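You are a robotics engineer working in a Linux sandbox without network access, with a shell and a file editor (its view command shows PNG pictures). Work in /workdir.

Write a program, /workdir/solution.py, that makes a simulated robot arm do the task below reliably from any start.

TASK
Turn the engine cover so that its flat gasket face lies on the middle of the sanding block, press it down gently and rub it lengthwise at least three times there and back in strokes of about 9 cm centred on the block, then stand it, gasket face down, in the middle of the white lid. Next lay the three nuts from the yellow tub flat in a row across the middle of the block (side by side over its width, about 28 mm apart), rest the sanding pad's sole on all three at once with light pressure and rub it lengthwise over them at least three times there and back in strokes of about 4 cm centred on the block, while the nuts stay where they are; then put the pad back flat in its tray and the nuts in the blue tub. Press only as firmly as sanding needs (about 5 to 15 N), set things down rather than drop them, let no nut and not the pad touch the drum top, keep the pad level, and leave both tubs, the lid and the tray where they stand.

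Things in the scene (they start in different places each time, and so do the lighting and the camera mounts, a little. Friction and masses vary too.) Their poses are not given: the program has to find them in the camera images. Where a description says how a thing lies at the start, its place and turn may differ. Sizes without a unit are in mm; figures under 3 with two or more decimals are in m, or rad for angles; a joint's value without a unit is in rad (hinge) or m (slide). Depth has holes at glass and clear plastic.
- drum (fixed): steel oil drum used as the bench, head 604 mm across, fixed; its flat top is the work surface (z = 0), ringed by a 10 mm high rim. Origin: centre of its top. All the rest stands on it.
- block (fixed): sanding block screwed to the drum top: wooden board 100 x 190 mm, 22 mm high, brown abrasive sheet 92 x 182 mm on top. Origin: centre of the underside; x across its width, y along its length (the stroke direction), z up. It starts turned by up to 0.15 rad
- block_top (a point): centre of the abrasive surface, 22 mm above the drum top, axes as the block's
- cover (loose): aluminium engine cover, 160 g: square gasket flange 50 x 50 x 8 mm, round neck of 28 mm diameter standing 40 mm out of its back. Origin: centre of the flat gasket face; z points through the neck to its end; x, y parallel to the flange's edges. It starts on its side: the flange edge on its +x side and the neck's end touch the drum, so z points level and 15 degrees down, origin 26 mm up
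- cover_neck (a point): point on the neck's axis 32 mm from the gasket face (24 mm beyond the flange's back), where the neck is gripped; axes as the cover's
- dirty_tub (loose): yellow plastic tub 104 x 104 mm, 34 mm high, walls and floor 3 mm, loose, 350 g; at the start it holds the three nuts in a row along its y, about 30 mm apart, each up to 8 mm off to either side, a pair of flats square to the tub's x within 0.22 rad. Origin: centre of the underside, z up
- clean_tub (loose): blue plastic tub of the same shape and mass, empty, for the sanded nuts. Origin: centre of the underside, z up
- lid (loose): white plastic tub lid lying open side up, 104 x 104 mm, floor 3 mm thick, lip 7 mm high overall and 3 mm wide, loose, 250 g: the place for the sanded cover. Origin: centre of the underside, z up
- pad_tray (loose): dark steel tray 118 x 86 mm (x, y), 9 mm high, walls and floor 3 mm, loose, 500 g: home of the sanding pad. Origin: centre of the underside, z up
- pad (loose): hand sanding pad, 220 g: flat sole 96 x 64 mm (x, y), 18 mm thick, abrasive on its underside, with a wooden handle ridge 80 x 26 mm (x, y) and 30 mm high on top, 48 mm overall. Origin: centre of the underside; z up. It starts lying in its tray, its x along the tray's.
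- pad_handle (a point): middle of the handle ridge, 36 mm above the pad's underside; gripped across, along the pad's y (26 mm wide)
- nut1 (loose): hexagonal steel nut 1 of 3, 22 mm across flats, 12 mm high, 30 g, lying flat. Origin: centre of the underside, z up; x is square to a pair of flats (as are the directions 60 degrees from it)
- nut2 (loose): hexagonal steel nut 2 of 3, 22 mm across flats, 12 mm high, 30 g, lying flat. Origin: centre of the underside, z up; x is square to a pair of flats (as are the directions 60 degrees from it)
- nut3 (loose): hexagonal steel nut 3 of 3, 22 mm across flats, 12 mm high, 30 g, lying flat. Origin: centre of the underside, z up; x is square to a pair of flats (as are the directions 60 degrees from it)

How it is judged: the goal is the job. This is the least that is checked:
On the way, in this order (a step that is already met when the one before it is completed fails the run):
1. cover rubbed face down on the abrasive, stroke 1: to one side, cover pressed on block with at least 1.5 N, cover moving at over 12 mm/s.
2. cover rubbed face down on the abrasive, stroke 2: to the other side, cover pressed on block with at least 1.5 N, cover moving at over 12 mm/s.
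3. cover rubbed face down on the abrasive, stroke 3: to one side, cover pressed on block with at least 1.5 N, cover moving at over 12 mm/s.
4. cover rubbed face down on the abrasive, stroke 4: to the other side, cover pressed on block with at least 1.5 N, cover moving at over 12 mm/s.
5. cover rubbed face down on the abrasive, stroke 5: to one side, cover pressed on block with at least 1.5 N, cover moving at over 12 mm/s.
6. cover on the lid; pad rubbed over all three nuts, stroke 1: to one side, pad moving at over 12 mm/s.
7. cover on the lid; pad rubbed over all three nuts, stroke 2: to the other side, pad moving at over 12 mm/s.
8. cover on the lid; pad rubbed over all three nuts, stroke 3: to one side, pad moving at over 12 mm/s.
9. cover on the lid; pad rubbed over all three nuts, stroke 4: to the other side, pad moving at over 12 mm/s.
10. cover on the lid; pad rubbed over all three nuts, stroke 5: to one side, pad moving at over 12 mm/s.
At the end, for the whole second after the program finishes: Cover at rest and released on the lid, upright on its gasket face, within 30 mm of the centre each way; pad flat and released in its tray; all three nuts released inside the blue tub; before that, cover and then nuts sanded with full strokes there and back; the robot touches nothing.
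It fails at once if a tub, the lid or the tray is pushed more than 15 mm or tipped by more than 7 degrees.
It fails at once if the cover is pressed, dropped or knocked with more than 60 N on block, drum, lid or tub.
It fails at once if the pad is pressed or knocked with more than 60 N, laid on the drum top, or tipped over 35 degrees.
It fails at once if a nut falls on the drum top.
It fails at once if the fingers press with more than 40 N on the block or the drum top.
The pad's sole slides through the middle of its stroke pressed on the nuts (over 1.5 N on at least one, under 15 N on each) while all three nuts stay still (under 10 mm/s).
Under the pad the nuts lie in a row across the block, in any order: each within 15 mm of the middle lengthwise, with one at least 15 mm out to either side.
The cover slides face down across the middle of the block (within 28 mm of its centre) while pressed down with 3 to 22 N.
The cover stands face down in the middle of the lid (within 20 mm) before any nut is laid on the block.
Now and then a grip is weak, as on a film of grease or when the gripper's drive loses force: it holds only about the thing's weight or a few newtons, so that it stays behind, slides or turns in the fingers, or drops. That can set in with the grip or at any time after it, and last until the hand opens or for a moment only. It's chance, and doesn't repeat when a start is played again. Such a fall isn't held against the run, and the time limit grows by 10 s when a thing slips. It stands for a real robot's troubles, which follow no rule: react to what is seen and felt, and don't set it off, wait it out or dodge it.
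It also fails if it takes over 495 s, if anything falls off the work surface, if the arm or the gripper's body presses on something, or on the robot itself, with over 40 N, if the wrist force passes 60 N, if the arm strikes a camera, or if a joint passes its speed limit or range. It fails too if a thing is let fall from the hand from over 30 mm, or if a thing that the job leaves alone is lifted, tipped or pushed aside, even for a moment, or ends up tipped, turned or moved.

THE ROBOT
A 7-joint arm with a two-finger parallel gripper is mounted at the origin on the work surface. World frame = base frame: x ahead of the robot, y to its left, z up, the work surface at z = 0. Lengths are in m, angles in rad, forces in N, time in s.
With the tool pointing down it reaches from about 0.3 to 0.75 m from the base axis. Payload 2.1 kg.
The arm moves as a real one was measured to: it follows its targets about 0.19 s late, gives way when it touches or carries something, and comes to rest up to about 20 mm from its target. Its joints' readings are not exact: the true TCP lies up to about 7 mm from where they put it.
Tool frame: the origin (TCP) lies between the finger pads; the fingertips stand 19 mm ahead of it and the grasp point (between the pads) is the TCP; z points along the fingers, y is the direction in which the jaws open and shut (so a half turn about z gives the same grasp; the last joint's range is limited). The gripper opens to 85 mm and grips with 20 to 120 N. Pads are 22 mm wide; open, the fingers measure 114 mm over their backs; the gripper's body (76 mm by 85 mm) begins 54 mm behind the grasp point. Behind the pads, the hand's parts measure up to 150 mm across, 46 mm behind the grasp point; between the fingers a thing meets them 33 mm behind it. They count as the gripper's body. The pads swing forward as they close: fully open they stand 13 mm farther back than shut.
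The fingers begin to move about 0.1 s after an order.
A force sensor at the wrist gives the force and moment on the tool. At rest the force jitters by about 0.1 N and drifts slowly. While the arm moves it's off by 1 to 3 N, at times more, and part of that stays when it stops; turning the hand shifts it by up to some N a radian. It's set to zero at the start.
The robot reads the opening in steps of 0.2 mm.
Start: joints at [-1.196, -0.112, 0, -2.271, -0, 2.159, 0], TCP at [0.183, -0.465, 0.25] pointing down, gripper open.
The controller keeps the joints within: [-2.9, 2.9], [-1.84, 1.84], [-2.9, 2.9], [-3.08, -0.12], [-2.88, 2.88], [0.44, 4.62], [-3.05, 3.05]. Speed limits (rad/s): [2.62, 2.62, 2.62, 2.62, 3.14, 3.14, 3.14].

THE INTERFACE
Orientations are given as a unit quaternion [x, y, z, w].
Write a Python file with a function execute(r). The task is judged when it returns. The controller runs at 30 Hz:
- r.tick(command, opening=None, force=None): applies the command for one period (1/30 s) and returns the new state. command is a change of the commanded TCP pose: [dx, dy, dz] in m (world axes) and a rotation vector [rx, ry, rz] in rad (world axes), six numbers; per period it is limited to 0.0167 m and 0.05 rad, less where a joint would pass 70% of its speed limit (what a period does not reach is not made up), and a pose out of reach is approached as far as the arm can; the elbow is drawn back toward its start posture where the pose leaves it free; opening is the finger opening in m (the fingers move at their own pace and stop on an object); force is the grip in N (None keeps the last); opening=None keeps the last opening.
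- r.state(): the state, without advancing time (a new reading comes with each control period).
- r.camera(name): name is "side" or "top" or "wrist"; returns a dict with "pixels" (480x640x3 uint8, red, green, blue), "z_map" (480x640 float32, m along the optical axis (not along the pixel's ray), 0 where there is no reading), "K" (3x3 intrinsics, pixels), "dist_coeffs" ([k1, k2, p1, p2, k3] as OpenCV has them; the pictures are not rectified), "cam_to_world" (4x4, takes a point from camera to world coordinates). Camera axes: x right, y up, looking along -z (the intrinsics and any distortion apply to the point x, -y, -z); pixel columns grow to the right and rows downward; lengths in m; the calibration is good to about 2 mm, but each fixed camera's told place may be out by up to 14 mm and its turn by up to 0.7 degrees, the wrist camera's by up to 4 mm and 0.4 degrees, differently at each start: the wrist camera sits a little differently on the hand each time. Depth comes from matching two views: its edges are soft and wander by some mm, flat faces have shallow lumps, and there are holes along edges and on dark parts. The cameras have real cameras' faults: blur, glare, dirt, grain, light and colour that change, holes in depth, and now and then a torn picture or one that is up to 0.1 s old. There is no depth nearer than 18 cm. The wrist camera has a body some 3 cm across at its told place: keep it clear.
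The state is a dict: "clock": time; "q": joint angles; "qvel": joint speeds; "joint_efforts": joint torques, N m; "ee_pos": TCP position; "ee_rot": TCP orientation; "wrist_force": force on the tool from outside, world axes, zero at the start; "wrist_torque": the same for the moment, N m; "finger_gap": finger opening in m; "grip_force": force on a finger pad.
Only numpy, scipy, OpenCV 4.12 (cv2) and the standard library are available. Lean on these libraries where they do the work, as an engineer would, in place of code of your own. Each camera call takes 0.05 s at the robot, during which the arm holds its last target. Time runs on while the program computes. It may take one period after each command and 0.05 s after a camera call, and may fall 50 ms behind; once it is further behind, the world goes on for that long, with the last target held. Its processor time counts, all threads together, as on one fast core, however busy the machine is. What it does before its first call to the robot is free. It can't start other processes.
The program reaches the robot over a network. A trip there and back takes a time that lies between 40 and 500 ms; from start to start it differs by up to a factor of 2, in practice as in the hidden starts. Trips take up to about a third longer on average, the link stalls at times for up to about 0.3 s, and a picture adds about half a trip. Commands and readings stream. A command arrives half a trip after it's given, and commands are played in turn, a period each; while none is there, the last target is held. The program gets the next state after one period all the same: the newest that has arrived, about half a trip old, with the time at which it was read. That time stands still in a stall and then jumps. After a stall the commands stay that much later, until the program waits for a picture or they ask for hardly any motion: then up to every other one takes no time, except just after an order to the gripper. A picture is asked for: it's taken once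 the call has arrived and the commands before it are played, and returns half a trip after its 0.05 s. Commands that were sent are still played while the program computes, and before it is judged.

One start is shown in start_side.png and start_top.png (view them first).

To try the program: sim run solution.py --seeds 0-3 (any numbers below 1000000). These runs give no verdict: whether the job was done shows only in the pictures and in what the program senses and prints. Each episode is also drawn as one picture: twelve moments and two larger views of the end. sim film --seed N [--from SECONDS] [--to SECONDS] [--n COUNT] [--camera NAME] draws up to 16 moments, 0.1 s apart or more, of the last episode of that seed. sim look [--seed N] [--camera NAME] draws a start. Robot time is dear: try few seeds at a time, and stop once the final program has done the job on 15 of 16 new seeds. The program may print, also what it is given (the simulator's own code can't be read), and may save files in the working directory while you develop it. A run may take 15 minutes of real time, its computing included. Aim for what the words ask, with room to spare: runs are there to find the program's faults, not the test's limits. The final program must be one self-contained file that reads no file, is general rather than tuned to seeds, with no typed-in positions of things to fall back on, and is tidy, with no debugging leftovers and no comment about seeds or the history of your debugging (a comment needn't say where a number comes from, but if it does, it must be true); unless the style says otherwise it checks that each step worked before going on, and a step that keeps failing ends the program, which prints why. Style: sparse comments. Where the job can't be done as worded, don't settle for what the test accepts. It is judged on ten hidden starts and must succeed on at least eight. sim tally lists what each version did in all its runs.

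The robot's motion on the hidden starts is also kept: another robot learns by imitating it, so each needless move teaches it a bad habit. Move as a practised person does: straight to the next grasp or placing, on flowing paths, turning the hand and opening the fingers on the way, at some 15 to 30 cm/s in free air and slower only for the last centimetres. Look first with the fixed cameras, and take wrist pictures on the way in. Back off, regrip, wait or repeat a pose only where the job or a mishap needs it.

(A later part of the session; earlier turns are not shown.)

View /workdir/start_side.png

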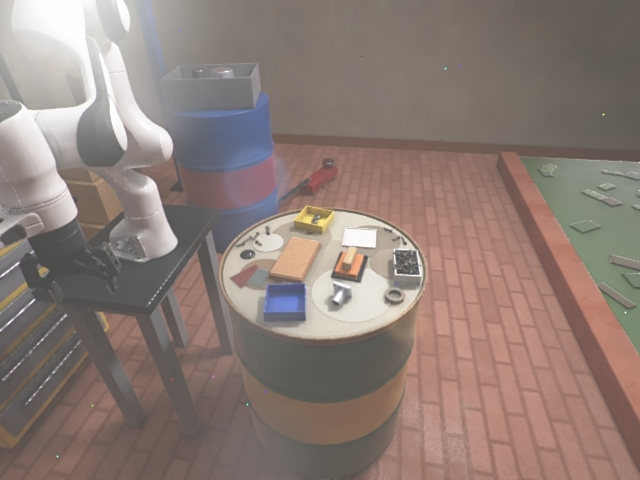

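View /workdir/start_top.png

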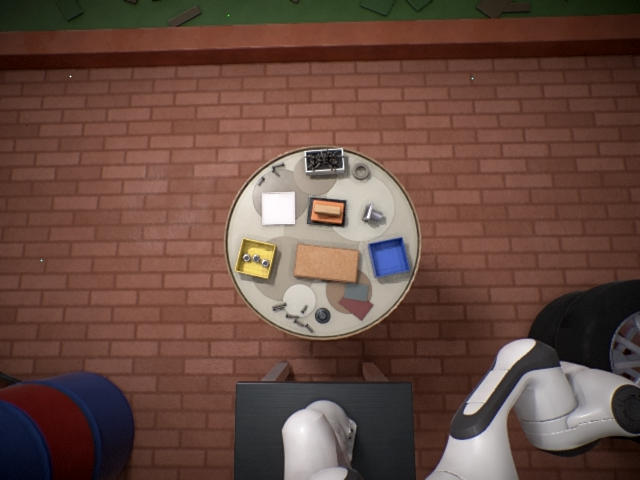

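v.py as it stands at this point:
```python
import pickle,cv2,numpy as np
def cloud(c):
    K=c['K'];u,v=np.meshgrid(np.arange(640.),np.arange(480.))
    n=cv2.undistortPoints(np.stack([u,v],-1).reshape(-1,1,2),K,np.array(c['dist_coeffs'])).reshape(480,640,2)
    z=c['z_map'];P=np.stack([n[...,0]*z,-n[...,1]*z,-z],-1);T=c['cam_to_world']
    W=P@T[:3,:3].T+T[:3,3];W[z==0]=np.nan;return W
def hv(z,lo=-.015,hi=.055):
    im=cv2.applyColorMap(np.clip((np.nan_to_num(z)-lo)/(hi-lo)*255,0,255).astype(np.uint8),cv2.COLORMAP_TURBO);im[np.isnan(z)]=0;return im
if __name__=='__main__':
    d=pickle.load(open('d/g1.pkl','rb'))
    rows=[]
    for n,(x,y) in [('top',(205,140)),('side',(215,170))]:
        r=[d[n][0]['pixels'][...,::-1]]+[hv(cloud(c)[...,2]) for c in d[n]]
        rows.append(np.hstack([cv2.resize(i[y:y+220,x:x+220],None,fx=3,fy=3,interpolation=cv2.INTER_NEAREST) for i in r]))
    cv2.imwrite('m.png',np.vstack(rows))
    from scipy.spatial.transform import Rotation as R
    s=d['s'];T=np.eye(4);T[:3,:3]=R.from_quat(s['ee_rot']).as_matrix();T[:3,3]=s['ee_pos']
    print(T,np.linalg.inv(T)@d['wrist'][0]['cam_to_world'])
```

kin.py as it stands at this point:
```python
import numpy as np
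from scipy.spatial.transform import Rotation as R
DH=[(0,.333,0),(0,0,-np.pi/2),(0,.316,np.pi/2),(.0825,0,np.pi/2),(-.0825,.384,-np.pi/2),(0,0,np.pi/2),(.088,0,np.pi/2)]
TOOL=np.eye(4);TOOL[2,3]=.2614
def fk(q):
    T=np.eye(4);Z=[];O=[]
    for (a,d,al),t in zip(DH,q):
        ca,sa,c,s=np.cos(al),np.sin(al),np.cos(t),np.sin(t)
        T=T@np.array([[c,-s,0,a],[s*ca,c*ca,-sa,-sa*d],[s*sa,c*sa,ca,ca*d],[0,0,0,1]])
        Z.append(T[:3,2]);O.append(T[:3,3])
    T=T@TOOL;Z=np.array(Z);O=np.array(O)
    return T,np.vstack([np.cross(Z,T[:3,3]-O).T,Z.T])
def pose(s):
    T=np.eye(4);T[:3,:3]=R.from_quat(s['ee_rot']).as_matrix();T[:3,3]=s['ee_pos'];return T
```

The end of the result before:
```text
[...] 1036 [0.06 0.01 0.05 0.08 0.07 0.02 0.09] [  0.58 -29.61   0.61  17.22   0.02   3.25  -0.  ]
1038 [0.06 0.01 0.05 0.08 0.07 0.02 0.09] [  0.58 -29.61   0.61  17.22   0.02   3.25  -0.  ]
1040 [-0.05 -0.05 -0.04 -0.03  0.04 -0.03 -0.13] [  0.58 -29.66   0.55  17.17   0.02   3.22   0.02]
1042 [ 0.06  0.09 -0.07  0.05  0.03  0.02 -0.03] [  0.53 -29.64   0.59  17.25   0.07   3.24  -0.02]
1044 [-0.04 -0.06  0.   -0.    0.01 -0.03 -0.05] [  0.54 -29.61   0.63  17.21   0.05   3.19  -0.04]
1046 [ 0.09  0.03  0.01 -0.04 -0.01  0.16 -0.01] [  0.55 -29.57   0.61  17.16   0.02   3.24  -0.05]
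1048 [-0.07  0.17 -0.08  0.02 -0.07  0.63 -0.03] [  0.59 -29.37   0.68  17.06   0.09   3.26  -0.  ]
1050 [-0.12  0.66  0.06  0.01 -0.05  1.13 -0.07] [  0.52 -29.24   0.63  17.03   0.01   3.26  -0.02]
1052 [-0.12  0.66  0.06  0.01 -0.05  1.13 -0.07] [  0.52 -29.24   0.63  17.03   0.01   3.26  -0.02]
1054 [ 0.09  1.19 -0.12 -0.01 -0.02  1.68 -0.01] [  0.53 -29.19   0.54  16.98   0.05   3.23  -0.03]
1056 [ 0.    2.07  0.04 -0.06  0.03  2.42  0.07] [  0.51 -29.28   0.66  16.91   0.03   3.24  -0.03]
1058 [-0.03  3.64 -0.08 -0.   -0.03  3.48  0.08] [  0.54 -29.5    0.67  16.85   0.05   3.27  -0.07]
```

```bash
cd /workdir; cat > ex2.py <<'E'
import numpy as np, pickle
from scipy.spatial.transform import Rotation as R
def execute(r):
    s=r.state(); L=[]; pics=[]
    top=r.camera('top')
    name='d/e2_%04d.pkl'%int(abs(top['cam_to_world'][0,3])*1e6%10000);print(name)
    rng=np.random.default_rng(int(name[5:9]))
    C={'p':s['ee_pos'].copy(),'R':R.from_quat(s['ee_rot']),'s':s}
    def tick(p,Q,o=None):
        s=r.tick(np.r_[p-C['p'],(Q*C['R'].inv()).as_rotvec()],o);C.update(p=p,R=Q,s=s);L.append((p.copy(),Q.as_quat(),s,None))
    def move(p,Q,T,o=None):
        p0,R0=C['p'],C['R'];w=(Q*R0.inv()).as_rotvec();n=int(T*30);p=np.array(p)
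        for i in range(1,n+1):
            u=i/n;u=u*u*(3-2*u);tick(p0+(p-p0)*u,R.from_rotvec(w*u)*R0,o)
    def hold(T):
        for i in range(int(T*30)):tick(C['p'],C['R'])
    def pic():
        c=r.camera('wrist');c['s']=r.state();c['i']=len(L);pics.append(c)
    D=lambda y,t=0:R.from_euler('z',y)*R.from_euler('y',t)*R.from_euler('x',np.pi)
    move([.6,0,.3],D(0),2.5);hold(.4);pic()
    move([.47,.2,.11],D(rng.uniform(-.7,.7)),1.8,.04);hold(.4);pic()
    move([.47,-.2,.11],D(rng.uniform(-.7,.7)),2.2);hold(.4);pic()
    move([.58,rng.uniform(-.15,.15),.14],D(rng.uniform(-1.2,1.2),-.7),2.2,.055);hold(.4);pic()
    pickle.dump((L,pics,top),open(name,'wb'))
E
time sim run ex2.py --seeds 6-11
```

```text
seed 6: ran (14.97 s)
  peaks (forces smoothed over 0.04 s; joint_speed as a share of its limit): {'wrist_N': 1.58, 'joint_speed': 0.63}
  printed:
    d/e2_8065.pkl
seed 7: ran (14.98 s)
  peaks (forces smoothed over 0.04 s; joint_speed as a share of its limit): {'wrist_N': 1.05, 'joint_speed': 0.39}
  printed:
    d/e2_5114.pkl
seed 8: ran (15.72 s)
  peaks (forces smoothed over 0.04 s; joint_speed as a share of its limit): {'wrist_N': 2.86, 'joint_speed': 0.68}
  printed:
    d/e2_6259.pkl
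seed 9: ran (16.33 s)
  peaks (forces smoothed over 0.04 s; joint_speed as a share of its limit): {'wrist_N': 1.17, 'joint_speed': 0.38}
  printed:
    d/e2_9913.pkl
seed 10: ran (15.21 s)
  peaks (forces smoothed over 0.04 s; joint_speed as a share of its limit): {'wrist_N': 1.68, 'joint_speed': 0.34}
  printed:
    d/e2_1896.pkl
seed 11: ran (16.58 s)
  peaks (forces smoothed over 0.04 s; joint_speed as a share of its limit): {'wrist_N': 1.05, 'joint_speed': 0.69}
  printed:
    d/e2_7081.pkl
seed 6 drawn, picture: /workdir/pics/film_8_6.png
seed 7 drawn, picture: /workdir/pics/film_8_7.png
seed 8 drawn, picture: /workdir/pics/film_8_8.png
seed 9 drawn, picture: /workdir/pics/film_8_9.png
seed 10 drawn, picture: /workdir/pics/film_8_10.png
seed 11 drawn, picture: /workdir/pics/film_8_11.png
6 run

real	1m0.993s
user	0m0.045s
sys	0m0.012s
```

```bash
cd /workdir; cat > p4.py <<'E'
from v import *
from kin import *
import glob
np.set_printoptions(precision=4,suppress=True,linewidth=200)
rows=[];rows2=[]
for n in '8065 5114 6259 9913 1896 7081'.split():
    L,pics,top=pickle.load(open(f'd/e2_{n}.pkl','rb'))
    X=np.linalg.inv(pose(pics[2]['s']))@pics[2]['cam_to_world'];print(X[:3].ravel(),pics[0]['K'][[0,0,1],[0,2,2]])
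    t=[cv2.resize(i[130:370,160:480],(480,360)) for i in (top['pixels'][...,::-1],hv(cloud(top)[...,2]))]
    rows.append(np.hstack(t+[cv2.resize(i,(480,360),interpolation=cv2.INTER_AREA) for i in (pics[0]['pixels'][...,::-1],hv(cloud(pics[0])[...,2],-.01,.03))]))
    rows2.append(np.hstack([cv2.resize(i,(480,360),interpolation=cv2.INTER_AREA) for i in (pics[1]['pixels'][...,::-1],pics[2]['pixels'][...,::-1],pics[3]['pixels'][...,::-1],hv(cloud(pics[3])[...,2]))]))
cv2.imwrite('m.png',np.vstack(rows));cv2.imwrite('m2.png',np.vstack(rows2))
E
python3 p4.py
```

View /workdir/m.png

View /workdir/m2.png

```text
[ 0.0014 -0.9464 -0.3229 -0.0854 -1.     -0.001  -0.0015 -0.0232  0.0011  0.3229 -0.9464 -0.1231] [391.39 319.61 235.37]
[ 0.0021 -0.9464 -0.3229 -0.0857 -1.     -0.0017 -0.0015 -0.023   0.0009  0.3229 -0.9464 -0.1231] [391.39 319.61 235.37]
[ 0.0015 -0.9465 -0.3227 -0.0855 -1.     -0.0009 -0.0019 -0.0231  0.0015  0.3227 -0.9465 -0.1231] [391.39 319.61 235.37]
[ 0.0011 -0.9464 -0.3229 -0.0854 -1.     -0.0007 -0.0015 -0.0233  0.0012  0.3229 -0.9464 -0.1231] [391.39 319.61 235.37]
[ 0.0016 -0.9465 -0.3228 -0.0856 -1.     -0.0013 -0.0014 -0.0232  0.0009  0.3228 -0.9465 -0.1231] [391.39 319.61 235.37]
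[-0.0014 -0.9464 -0.323  -0.0854 -1.      0.002  -0.0015 -0.0228  0.0021  0.323  -0.9464 -0.1231] [391.39 319.61 235.37]
```

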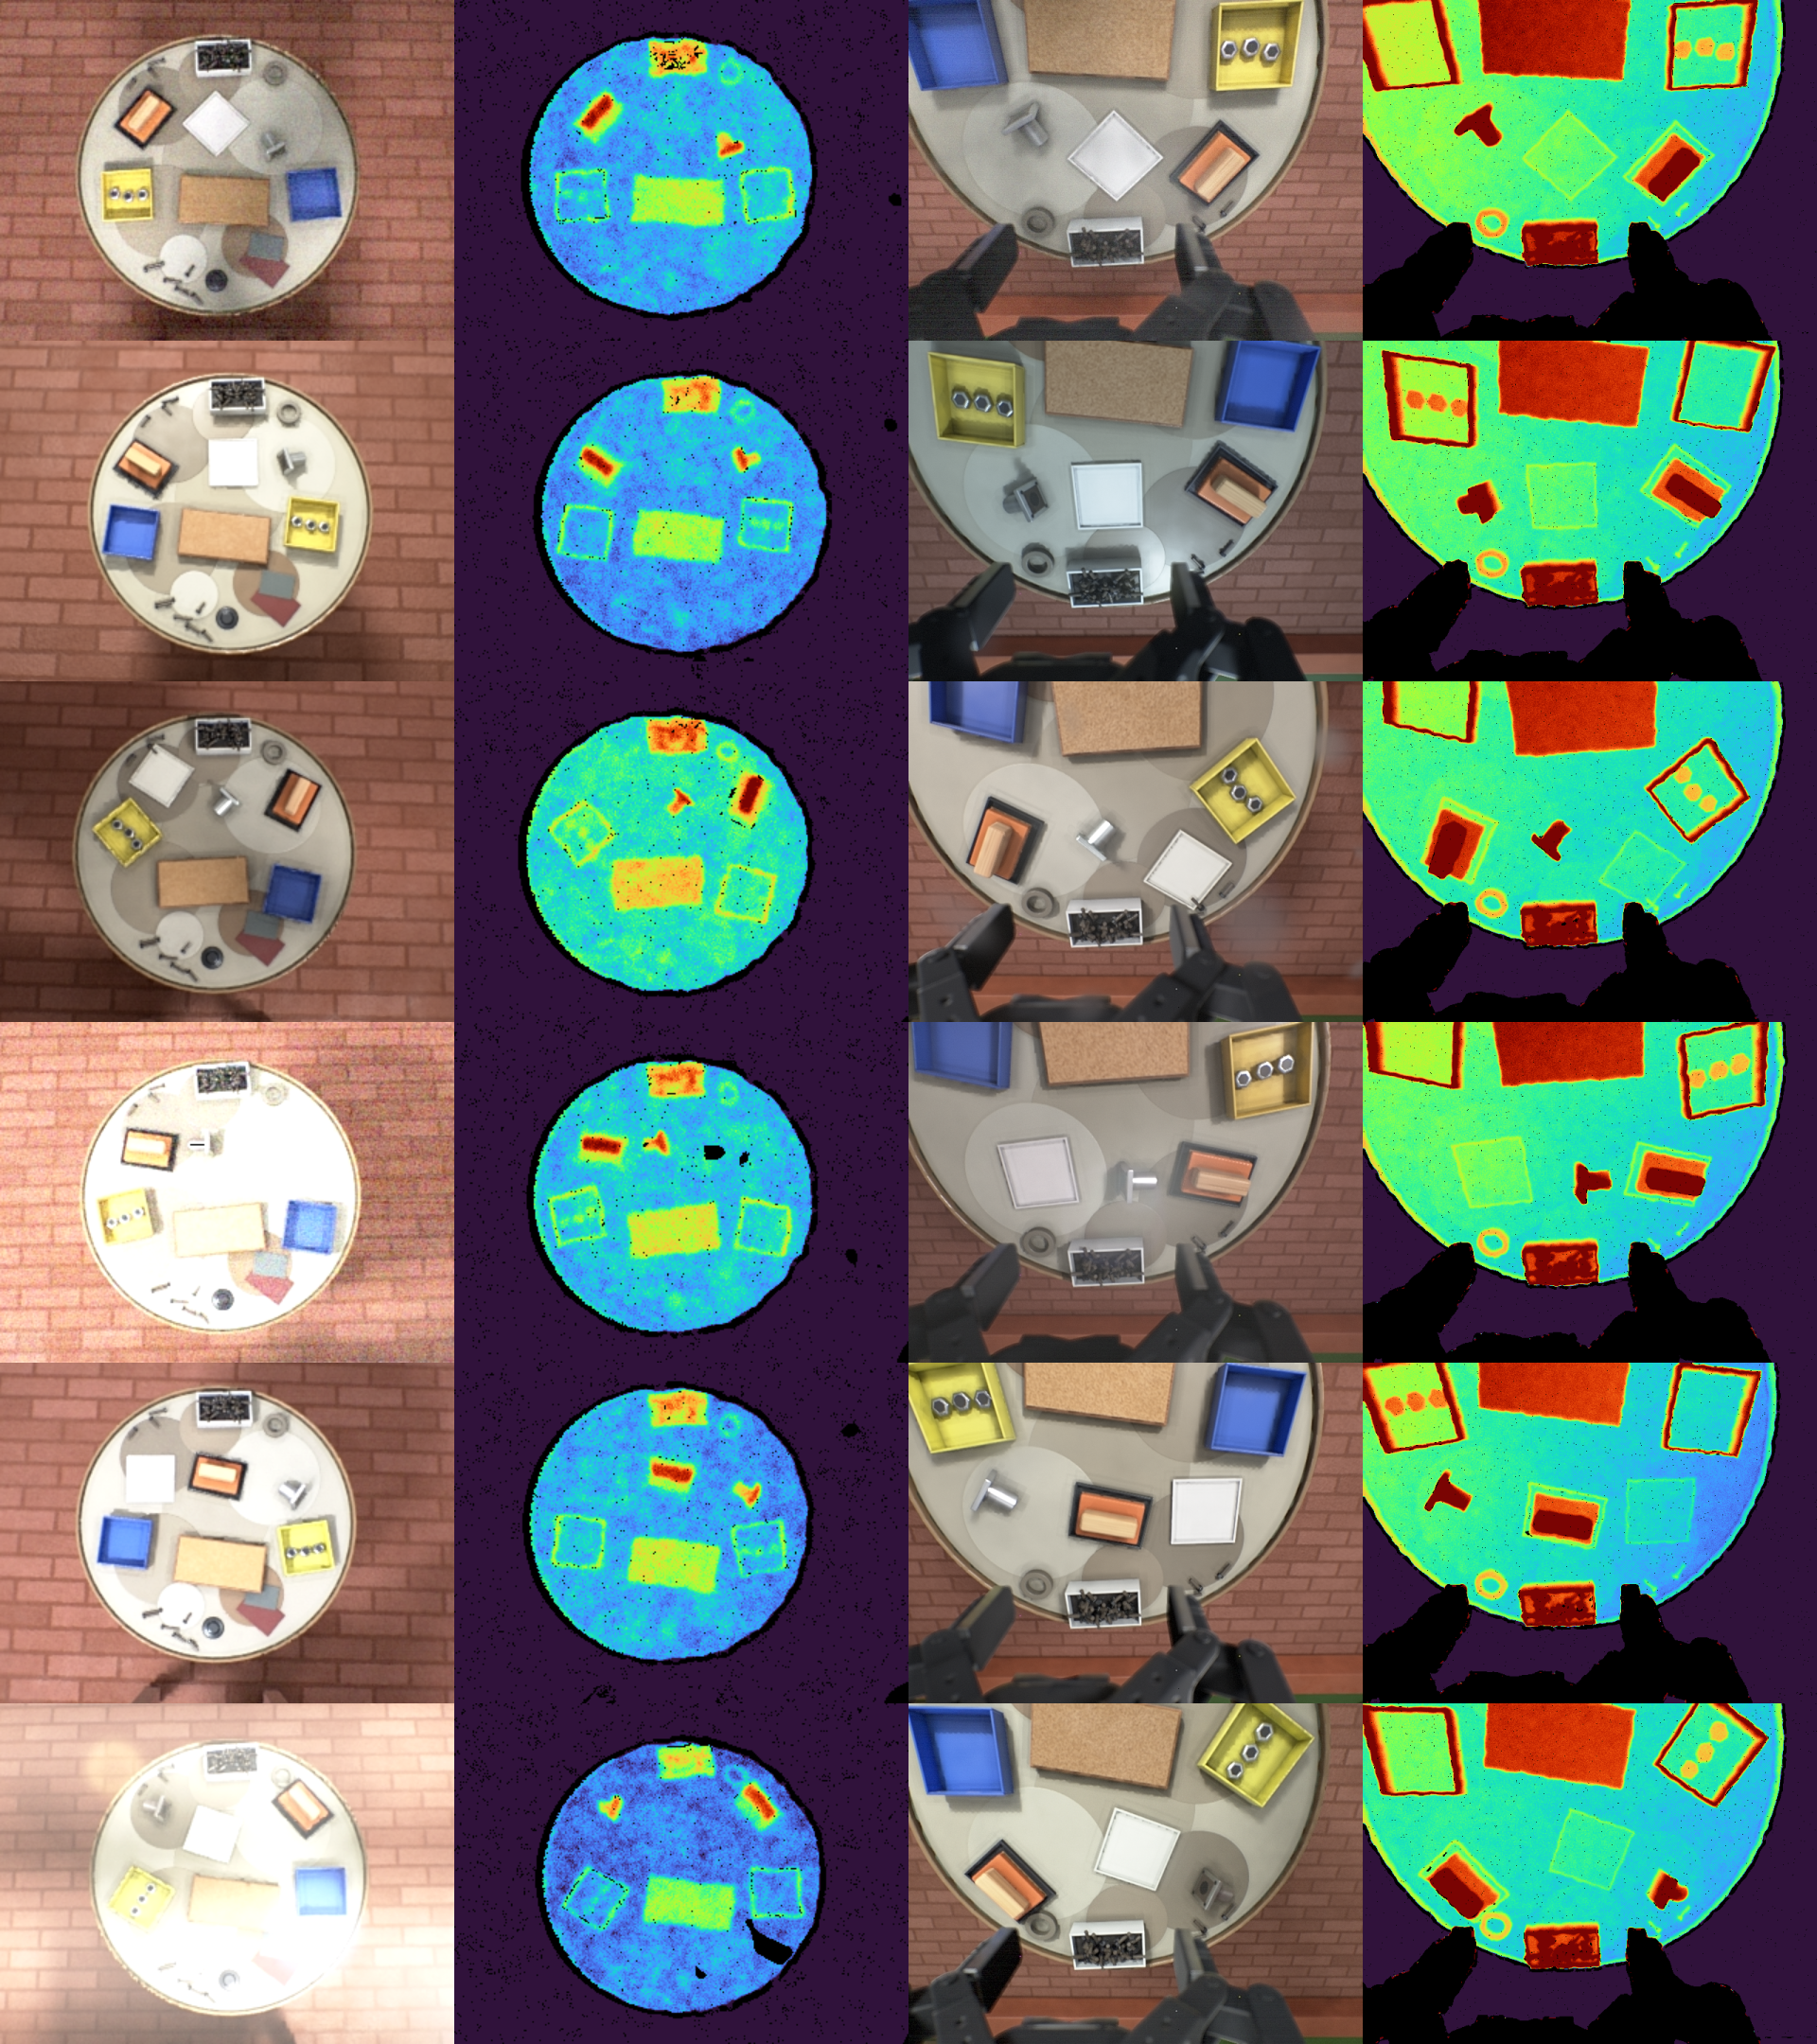

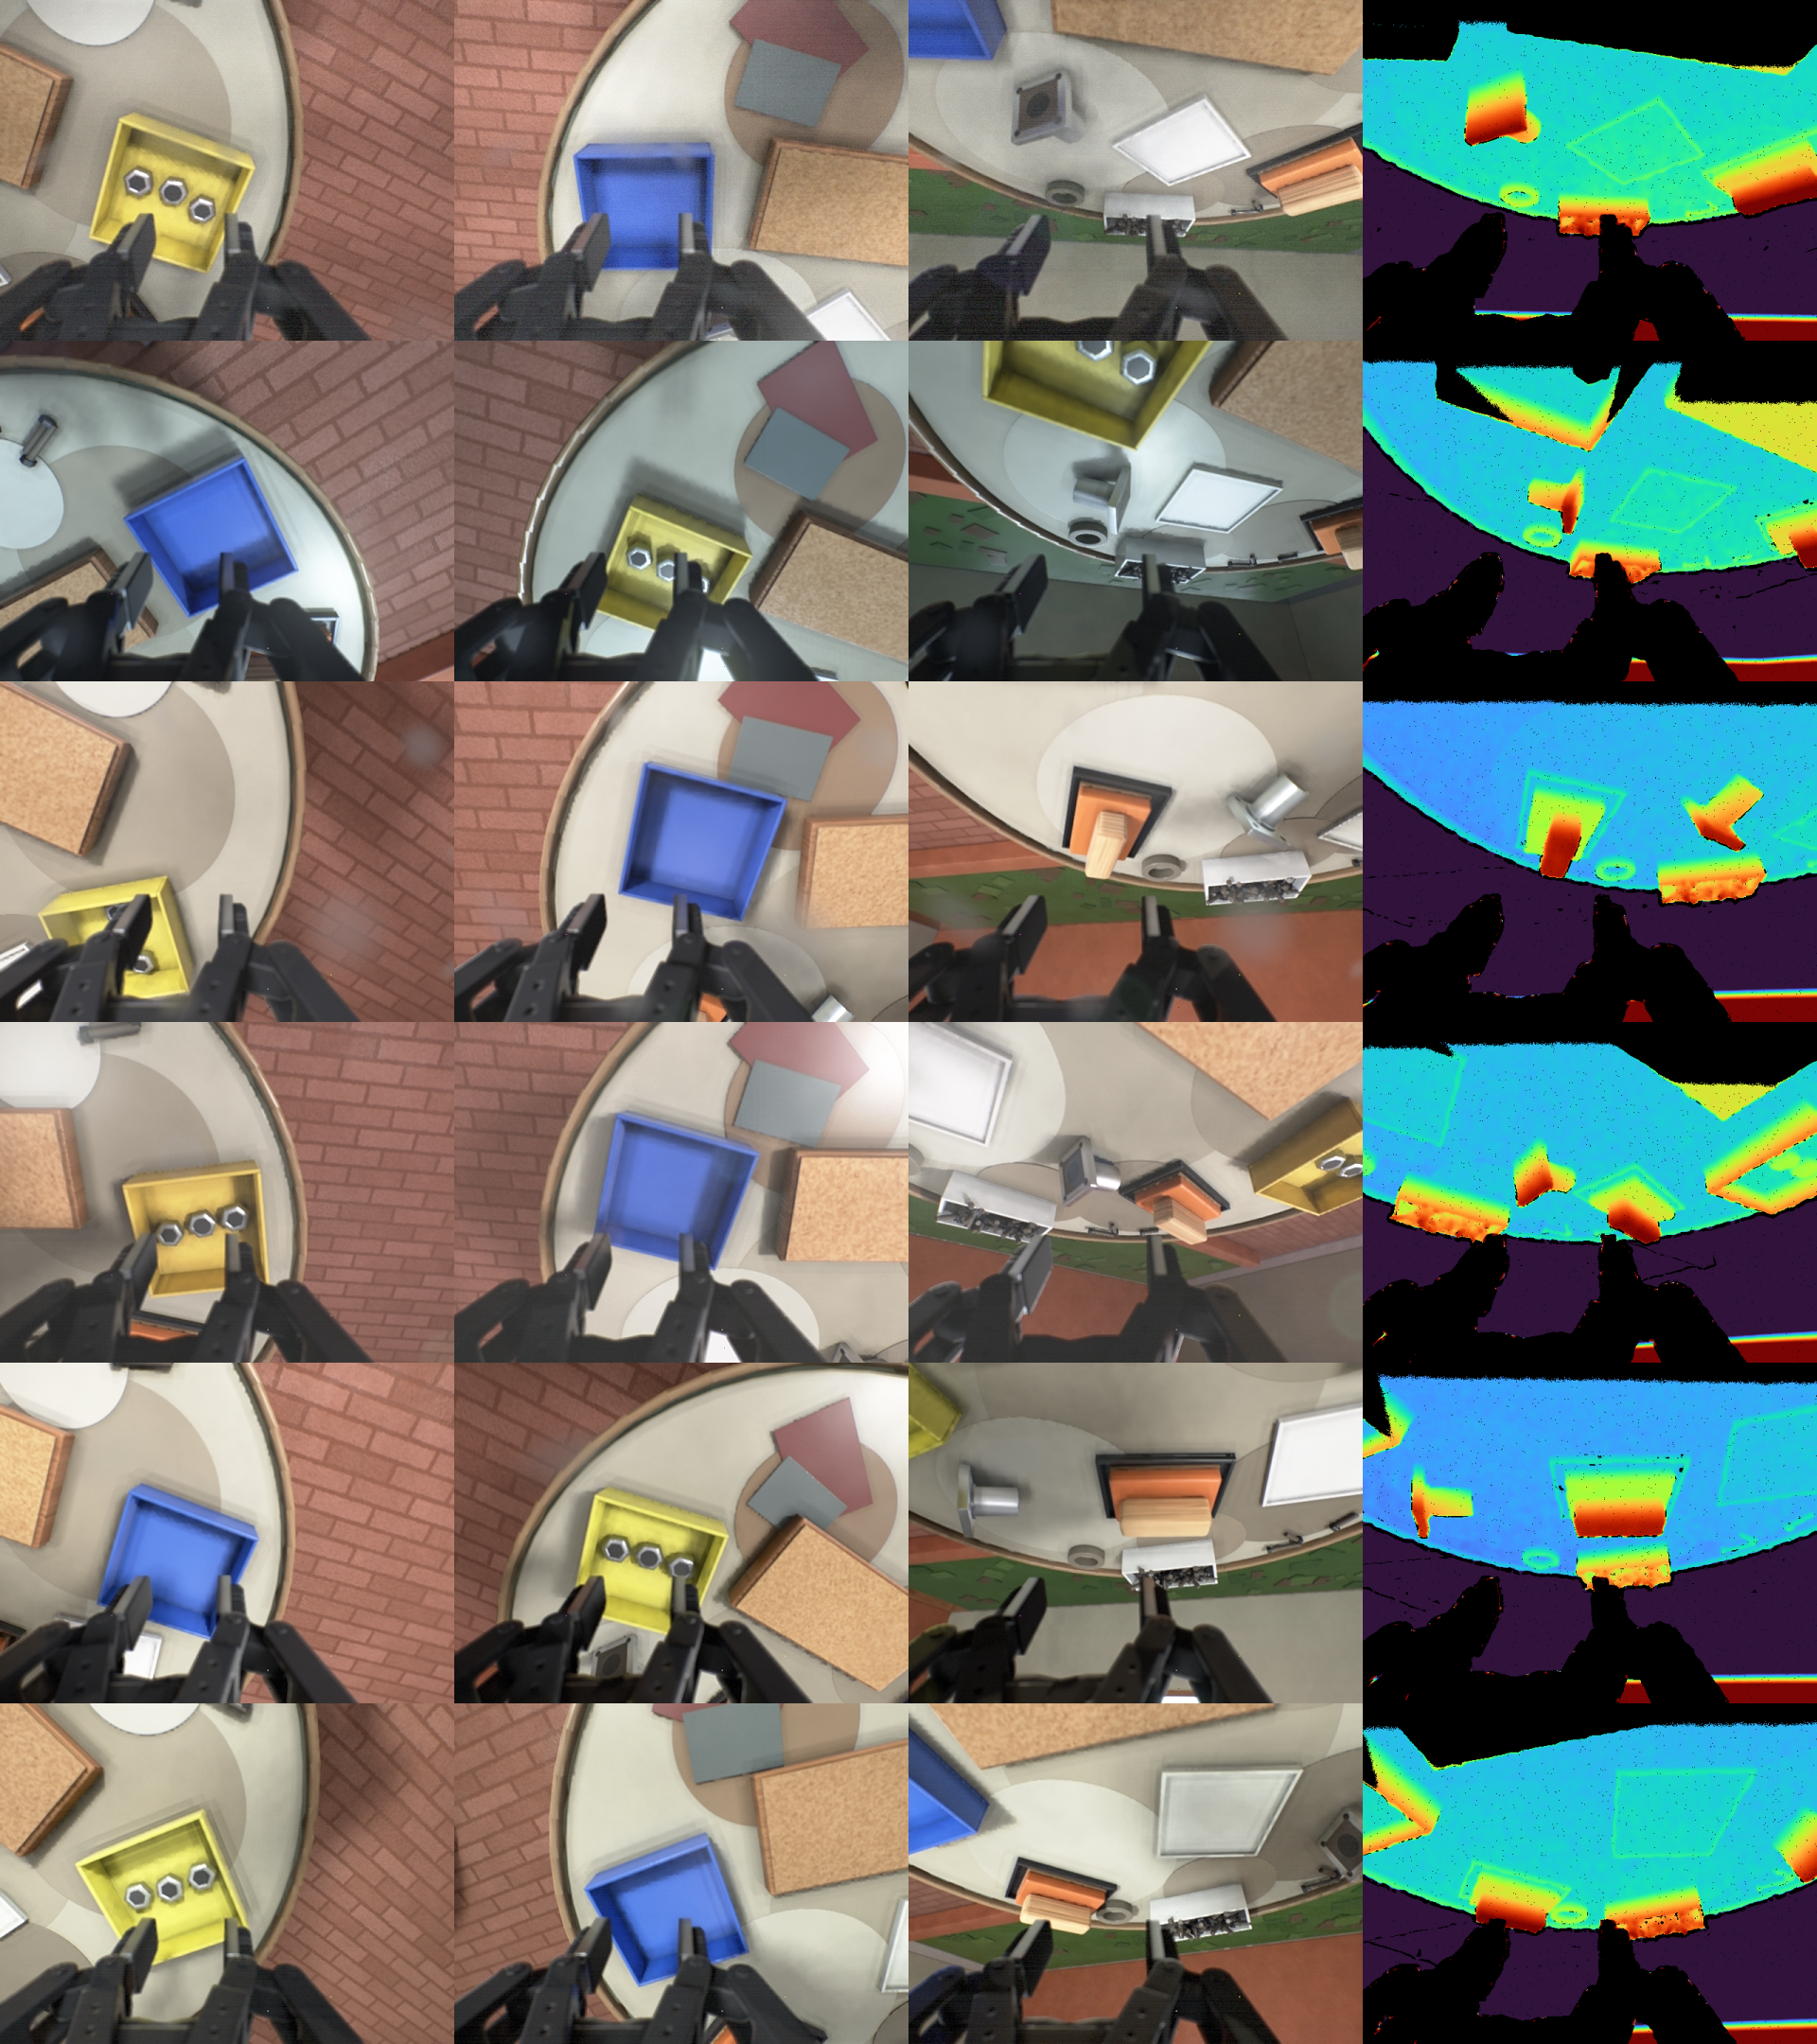

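```bash
cd /workdir; cat > p5.py <<'E'
from v import *
from kin import *
np.set_printoptions(precision=2,suppress=True,linewidth=200)
def plane(P):
    m=np.abs(P[:,2])<.02;A=np.c_[P[:,:2],np.ones(len(P))]
    for t in (.008,.005,.003,.002,.0015,.001,.001):
        c=np.linalg.lstsq(A[m],P[m,2],rcond=None)[0];m=np.abs(A@c-P[:,2])<t
    return c,(A@c-P[:,2])[m].std()
rows=[]
for n in 'ex1 e2_8065 e2_5114 e2_6259 e2_9913 e2_1896 e2_7081'.split():
    d=pickle.load(open(f'd/{n}.pkl','rb'));print(n)
    for k,c in enumerate(d[1]):
        W=cloud(c);P=W[::3,::3].reshape(-1,3);P=P[np.isfinite(P[:,0])];co,sd=plane(P);T=pose(c['s'])
        nn=np.array([-co[0],-co[1],1]);yaw=np.arctan2(T[1,0],T[0,0])
        print('  ',T[:3,3],'yaw %.2f'%yaw,'slope deg world',np.degrees(co[:2]),'hand',np.degrees(R.from_euler('z',-yaw).apply([*co[:2],0])[:2]),'z0 %.1f'%(1e3*(co@[*T[:2,3],1])),'sd %.2f'%(sd*1e3))
        if n!='ex1' and k==0: rows.append(hv(W[...,2]-W[...,0]*co[0]-W[...,1]*co[1]-co[2],-.004,.006))
cv2.imwrite('m.png',np.vstack([np.hstack(rows[:3]),np.hstack(rows[3:])]))
E
python3 p5.py
cat > p6.py <<'E'
from v import *
from kin import *
exec(open('p3.py').read().split("pre=")[0].split("linewidth=200)")[1])
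np.set_printoptions(precision=2,suppress=True,linewidth=200)
AA=[];BB=[];ID=[]
for k,n in enumerate('ex1 e2_8065 e2_5114 e2_6259 e2_9913 e2_1896 e2_7081'.split()):
    L=pickle.load(open(f'd/{n}.pkl','rb'))[0]
    S={s['clock']:s for _,_,s,_ in L[:1100]};t=np.array(sorted(S));V=np.array([S[x]['qvel'] for x in t]);Ac=np.gradient(V,t,axis=0)
    for x,v,a in zip(t,V,Ac):
        s=S[x];Y=Yg(s['q']);J=fk(s['q'])[1]
        Fr=frames(s['q']);In=[]
        for l in (2,3,4,6):
            Jl=np.array([np.cross(Fr[j][:3,2],Fr[l][:3,3]-Fr[j][:3,3]) if j<=l else np.zeros(3) for j in range(7)]);In.append(Jl@Jl.T@a)
        In.append(J[:3].T@J[:3]@a)
        row=np.c_[np.diag(np.sign(v)),np.diag(v),np.diag(a),np.array(In).T,Y,np.eye(7)]
        for j in range(7):
            if abs(v[j])>.015: AA.append(row[j]);BB.append(s['joint_efforts'][j]);ID.append((k,j))
A=np.array(AA);b=np.array(BB);ID=np.array(ID);x=np.linalg.lstsq(A,b,rcond=1e-6)[0]
print('fr',x[:7],'visc',x[7:14],'arm',x[14:21],x[21:26],'off',x[-7:]);r=b-A@x
print([r[ID[:,1]==j].std().round(2) for j in range(7)])
for k in range(7):print(np.array([np.mean((r*A[:,j])[(ID[:,0]==k)&(ID[:,1]==j)])+x[j] for j in range(7)]))
for lo,hi in((0,.04),(.04,.1),(.1,.3),(.3,3)):print(lo,np.array([np.mean((r*A[:,j])[(abs(A[:,7+j])>lo)&(abs(A[:,7+j])<hi)&(ID[:,1]==j)])+x[j] for j in range(7)]))
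E
python3 p6.py
```

View /workdir/m.png

```text
ex1
   [0.56 0.   0.25] yaw 0.01 slope deg world [-0.42 -0.88] hand [-0.43 -0.87] z0 3.1 sd 0.55
   [0.56 0.   0.25] yaw 0.01 slope deg world [-0.38 -0.85] hand [-0.39 -0.85] z0 3.4 sd 0.55
   [0.57 0.13 0.12] yaw 0.02 slope deg world [-0.1  -1.07] hand [-0.12 -1.06] z0 3.4 sd 0.53
   [ 0.59 -0.03  0.12] yaw -0.01 slope deg world [-0.14 -0.72] hand [-0.13 -0.72] z0 3.6 sd 0.52
   [ 0.6  -0.18  0.14] yaw -0.01 slope deg world [-0.27 -0.44] hand [-0.27 -0.45] z0 3.5 sd 0.52
   [ 0.46 -0.19  0.1 ] yaw -0.58 slope deg world [-0.66  0.03] hand [-0.57 -0.34] z0 2.7 sd 0.53
   [0.47 0.02 0.12] yaw -0.02 slope deg world [-0.61 -0.79] hand [-0.6 -0.8] z0 2.9 sd 0.54
e2_8065
   [0.6 0.  0.3] yaw 0.01 slope deg world [-0.4 -1. ] hand [-0.4 -1. ] z0 5.2 sd 0.55
   [0.47 0.2  0.11] yaw 0.43 slope deg world [-0.09 -1.11] hand [-0.55 -0.97] z0 4.1 sd 0.52
   [ 0.47 -0.2   0.11] yaw 0.08 slope deg world [-0.6  -0.07] hand [-0.61 -0.02] z0 4.3 sd 0.54
   [ 0.57 -0.08  0.14] yaw 0.14 slope deg world [0.58 0.38] hand [0.63 0.3 ] z0 5.8 sd 0.52
e2_5114
   [0.6 0.  0.3] yaw 0.01 slope deg world [-0.24 -0.67] hand [-0.25 -0.67] z0 4.6 sd 0.55
   [0.47 0.2  0.11] yaw -0.58 slope deg world [ 0.01 -1.1 ] hand [ 0.62 -0.91] z0 3.1 sd 0.51
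   [ 0.47 -0.2   0.11] yaw 0.30 slope deg world [-0.44  0.08] hand [-0.4   0.21] z0 3.1 sd 0.53
   [ 0.57 -0.15  0.14] yaw 0.35 slope deg world [0.33 0.63] hand [0.52 0.48] z0 4.0 sd 0.52
e2_6259
   [0.6 0.  0.3] yaw 0.01 slope deg world [-0.26 -0.55] hand [-0.26 -0.55] z0 3.7 sd 0.54
   [0.47 0.2  0.11] yaw 0.55 slope deg world [-0.23 -0.87] hand [-0.65 -0.62] z0 2.5 sd 0.51
   [ 0.47 -0.2   0.11] yaw 0.03 slope deg world [-0.88  0.22] hand [-0.87  0.24] z0 2.9 sd 0.54
   [ 0.58 -0.15  0.13] yaw -0.18 slope deg world [0.14 0.95] hand [-0.03  0.96] z0 0.8 sd 0.52
e2_9913
   [0.6 0.  0.3] yaw 0.01 slope deg world [-0.67 -0.74] hand [-0.67 -0.74] z0 4.0 sd 0.54
   [0.47 0.2  0.11] yaw 0.08 slope deg world [-0.66 -1.07] hand [-0.75 -1.01] z0 2.7 sd 0.52
   [ 0.47 -0.2   0.11] yaw 0.08 slope deg world [-1.22 -0.03] hand [-1.22  0.07] z0 3.2 sd 0.54
   [0.57 0.   0.14] yaw 0.70 slope deg world [-0.12  0.29] hand [0.09 0.3 ] z0 3.5 sd 0.53
e2_1896
   [0.6 0.  0.3] yaw 0.01 slope deg world [-0.44 -0.95] hand [-0.44 -0.95] z0 2.4 sd 0.55
   [0.47 0.2  0.11] yaw 0.29 slope deg world [-0.25 -1.26] hand [-0.61 -1.13] z0 0.5 sd 0.53
   [ 0.47 -0.2   0.11] yaw 0.47 slope deg world [-0.46 -0.27] hand [-0.53 -0.03] z0 0.6 sd 0.52
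   [ 0.57 -0.03  0.14] yaw -0.22 slope deg world [-0.14  0.55] hand [-0.26  0.5 ] z0 0.3 sd 0.53
e2_7081
   [0.6 0.  0.3] yaw 0.01 slope deg world [-0.41 -0.51] hand [-0.41 -0.51] z0 2.9 sd 0.55
   [0.47 0.2  0.11] yaw 0.66 slope deg world [-0.31 -0.67] hand [-0.66 -0.34] z0 1.0 sd 0.51
   [ 0.47 -0.2   0.11] yaw -0.38 slope deg world [-0.41  0.24] hand [-0.47  0.07] z0 1.1 sd 0.51
   [ 0.57 -0.05  0.13] yaw -0.38 slope deg world [ 0.81 -0.43] hand [ 0.92 -0.1 ] z0 3.8 sd 0.52
fr [0.7  1.15 0.67 0.97 0.72 0.86 0.46] visc [-0.25  0.06 -0.07 -0.29 -0.06 -0.   -0.02] arm [0.25 1.24 0.12 0.03 0.07 0.06 0.04] [-11.78   6.34   2.04   2.83   0.3 ] off [-0.19 -1.88  0.15 -0.67  0.06  0.14  0.  ]
[np.float64(0.13), np.float64(0.13), np.float64(0.15), np.float64(0.1), np.float64(0.04), np.float64(0.04), np.float64(0.03)]
[0.7  1.14 0.68 0.96 0.71 0.86 0.45]
[0.71 1.18 0.65 0.95 0.72 0.87 0.47]
[0.7  1.16 0.68 0.96 0.72 0.86 0.45]
[0.71 1.11 0.66 0.97 0.71 0.87 0.46]
[0.69 1.17 0.65 0.97 0.73 0.87 0.46]
[0.7  1.15 0.66 0.96 0.72 0.87 0.46]
[0.66 1.18 0.68 0.98 0.7  0.85 0.45]
0 [0.73 1.15 0.7  0.94 0.7  0.86 0.47]
0.04 [0.73 1.17 0.7  0.95 0.71 0.86 0.46]
0.1 [0.67 1.14 0.64 0.99 0.73 0.87 0.46]
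0.3 [0.71 1.16 0.63 0.95 0.72 0.86 0.46]
```

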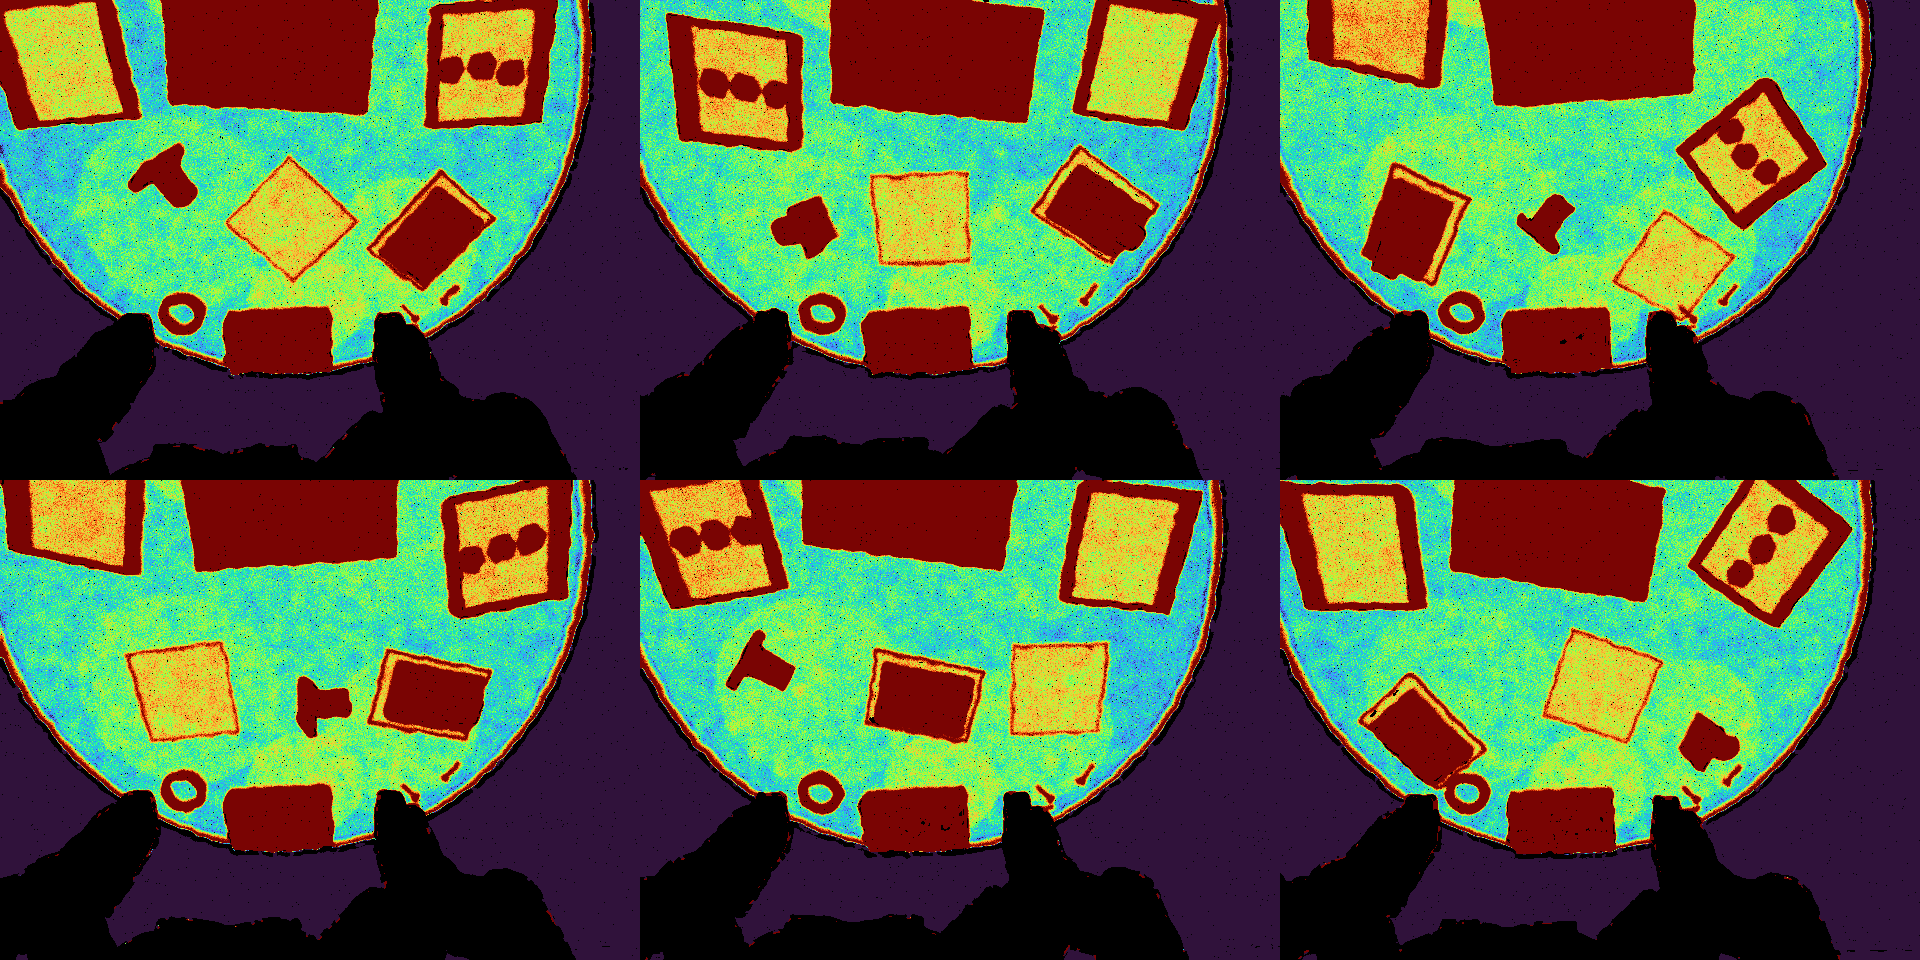

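```bash
cd /workdir; cat >> p6.py <<'E'
from scipy.optimize import least_squares
D=[]
for n in 'ex1 e2_8065 e2_5114 e2_6259 e2_9913 e2_1896 e2_7081'.split():
    d=pickle.load(open(f'd/{n}.pkl','rb'));L=d[0]
    it=[(c['i']-1,c['s']) for c in d[1][(n=='ex1'):]]
    if n=='ex1': it+=[(i-19,L[i][2]) for i in list(range(560,970,12))+[1180]]
    for i,s in it:
        T,J=fk(s['q']);p,qu=L[i][:2]
        e=np.r_[p-T[:3,3],(R.from_quat(qu)*R.from_matrix(T[:3,:3]).inv()).as_rotvec()]
        D.append((J,e,s['joint_efforts']-Yg(s['q'])@x[26:54]-x[-7:]))
def res(y):
    return np.array([(J@np.linalg.solve(np.diag(y[:7])+J.T@np.diag(np.repeat(y[7:9],3))@J,t+y[9:])-e)*np.repeat([1e3,300],3) for J,e,t in D]).ravel()
y0=np.r_[40,30,50,25,35,25,10,400,15,np.zeros(7)]
print(res(y0).reshape(-1,6).std(0),res(y0).reshape(-1,6).mean(0))
y=least_squares(res,y0,loss='soft_l1',x_scale=np.r_[y0[:9],np.ones(7)]).x;print(y,res(y).reshape(-1,6).std(0))
y=least_squares(lambda o:res(np.r_[y0[:9],o]),np.zeros(7),loss='soft_l1').x;print(y,res(np.r_[y0[:9],y]).reshape(-1,6).std(0))
print(np.std([e for _,e,_ in D],0)*np.repeat([1e3,300],3))
# null space
for mode in ([0,0,1,0,0,0,0],[0,0,1,0,1,0,0],[0,1,1,1,1,1,0]):
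 for k in (.01,.02,.033):
  E=[]
  for n in 'e2_8065 e2_5114 e2_6259 e2_9913 e2_1896 e2_7081'.split():
    d=pickle.load(open(f'd/{n}.pkl','rb'));L=d[0];q=L[0][2]['q'].copy();q0=q.copy();ix={c['i']-1:c for c in d[1]}
    for i,(p,qu,s,_) in enumerate(L):
        for rep in range(12 if i in ix else 1):
            T,J=fk(q);e=np.r_[p-T[:3,3],(R.from_quat(qu)*R.from_matrix(T[:3,:3]).inv()).as_rotvec()]
            Ji=np.linalg.pinv(J);q=q+Ji@e+(np.eye(7)-Ji@J)@((q0-q)*mode)*k
        if i in ix:E.append([q[2],ix[i]['s']['q'][2]])
  E=np.array(E);print(mode,k,np.std(E[:,0]-E[:,1]),E[:8].T)
E
python3 p6.py | tail -22
```

```text
[1.56 1.15 0.97 0.84 1.6  0.44] [ 0.36  0.02 -3.52  0.14  0.75  0.74]
[117.6   51.14  90.02  37.38  34.53  21.58  10.79 244.47  13.31   0.72  -0.76  -0.5    0.27   0.07  -0.1    0.06] [1.32 0.92 0.98 0.8  1.22 0.44]
[ 0.1  -0.99 -0.3   0.49  0.05 -0.01  0.05] [1.41 1.11 1.11 0.76 1.56 0.42]
[3.53 1.95 3.78 2.17 3.55 3.2 ]
[0, 0, 1, 0, 0, 0, 0] 0.01 0.05040740583839541 [[ 0.46  0.45  0.02  0.39  0.46  0.41  0.04  0.31]
 [ 0.35  0.28 -0.14  0.17  0.35  0.24 -0.11  0.23]]
[0, 0, 1, 0, 0, 0, 0] 0.02 0.03888623057938343 [[ 0.34  0.27 -0.1   0.24  0.34  0.24 -0.07  0.17]
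 [ 0.35  0.28 -0.14  0.17  0.35  0.24 -0.11  0.23]]
[0, 0, 1, 0, 0, 0, 0] 0.033 0.0805630670253317 [[ 0.23  0.15 -0.12  0.17  0.23  0.13 -0.09  0.12]
 [ 0.35  0.28 -0.14  0.17  0.35  0.24 -0.11  0.23]]
[0, 0, 1, 0, 1, 0, 0] 0.01 0.058122636109400105 [[ 0.45  0.44  0.01  0.35  0.45  0.4   0.03  0.37]
 [ 0.35  0.28 -0.14  0.17  0.35  0.24 -0.11  0.23]]
[0, 0, 1, 0, 1, 0, 0] 0.02 0.030627277330674427 [[ 0.33  0.26 -0.1   0.2   0.33  0.23 -0.08  0.28]
 [ 0.35  0.28 -0.14  0.17  0.35  0.24 -0.11  0.23]]
[0, 0, 1, 0, 1, 0, 0] 0.033 0.08645287676935341 [[ 0.22  0.15 -0.12  0.11  0.22  0.12 -0.09  0.28]
 [ 0.35  0.28 -0.14  0.17  0.35  0.24 -0.11  0.23]]
[0, 1, 1, 1, 1, 1, 0] 0.01 0.053739402721840177 [[ 0.45  0.43  0.    0.31  0.45  0.39  0.03  0.33]
 [ 0.35  0.28 -0.14  0.17  0.35  0.24 -0.11  0.23]]
[0, 1, 1, 1, 1, 1, 0] 0.02 0.03716121444225772 [[ 0.32  0.26 -0.1   0.14  0.32  0.23 -0.08  0.23]
 [ 0.35  0.28 -0.14  0.17  0.35  0.24 -0.11  0.23]]
[0, 1, 1, 1, 1, 1, 0] 0.033 0.0974453976582175 [[ 0.22  0.14 -0.11  0.04  0.22  0.12 -0.09  0.2 ]
 [ 0.35  0.28 -0.14  0.17  0.35  0.24 -0.11  0.23]]
```

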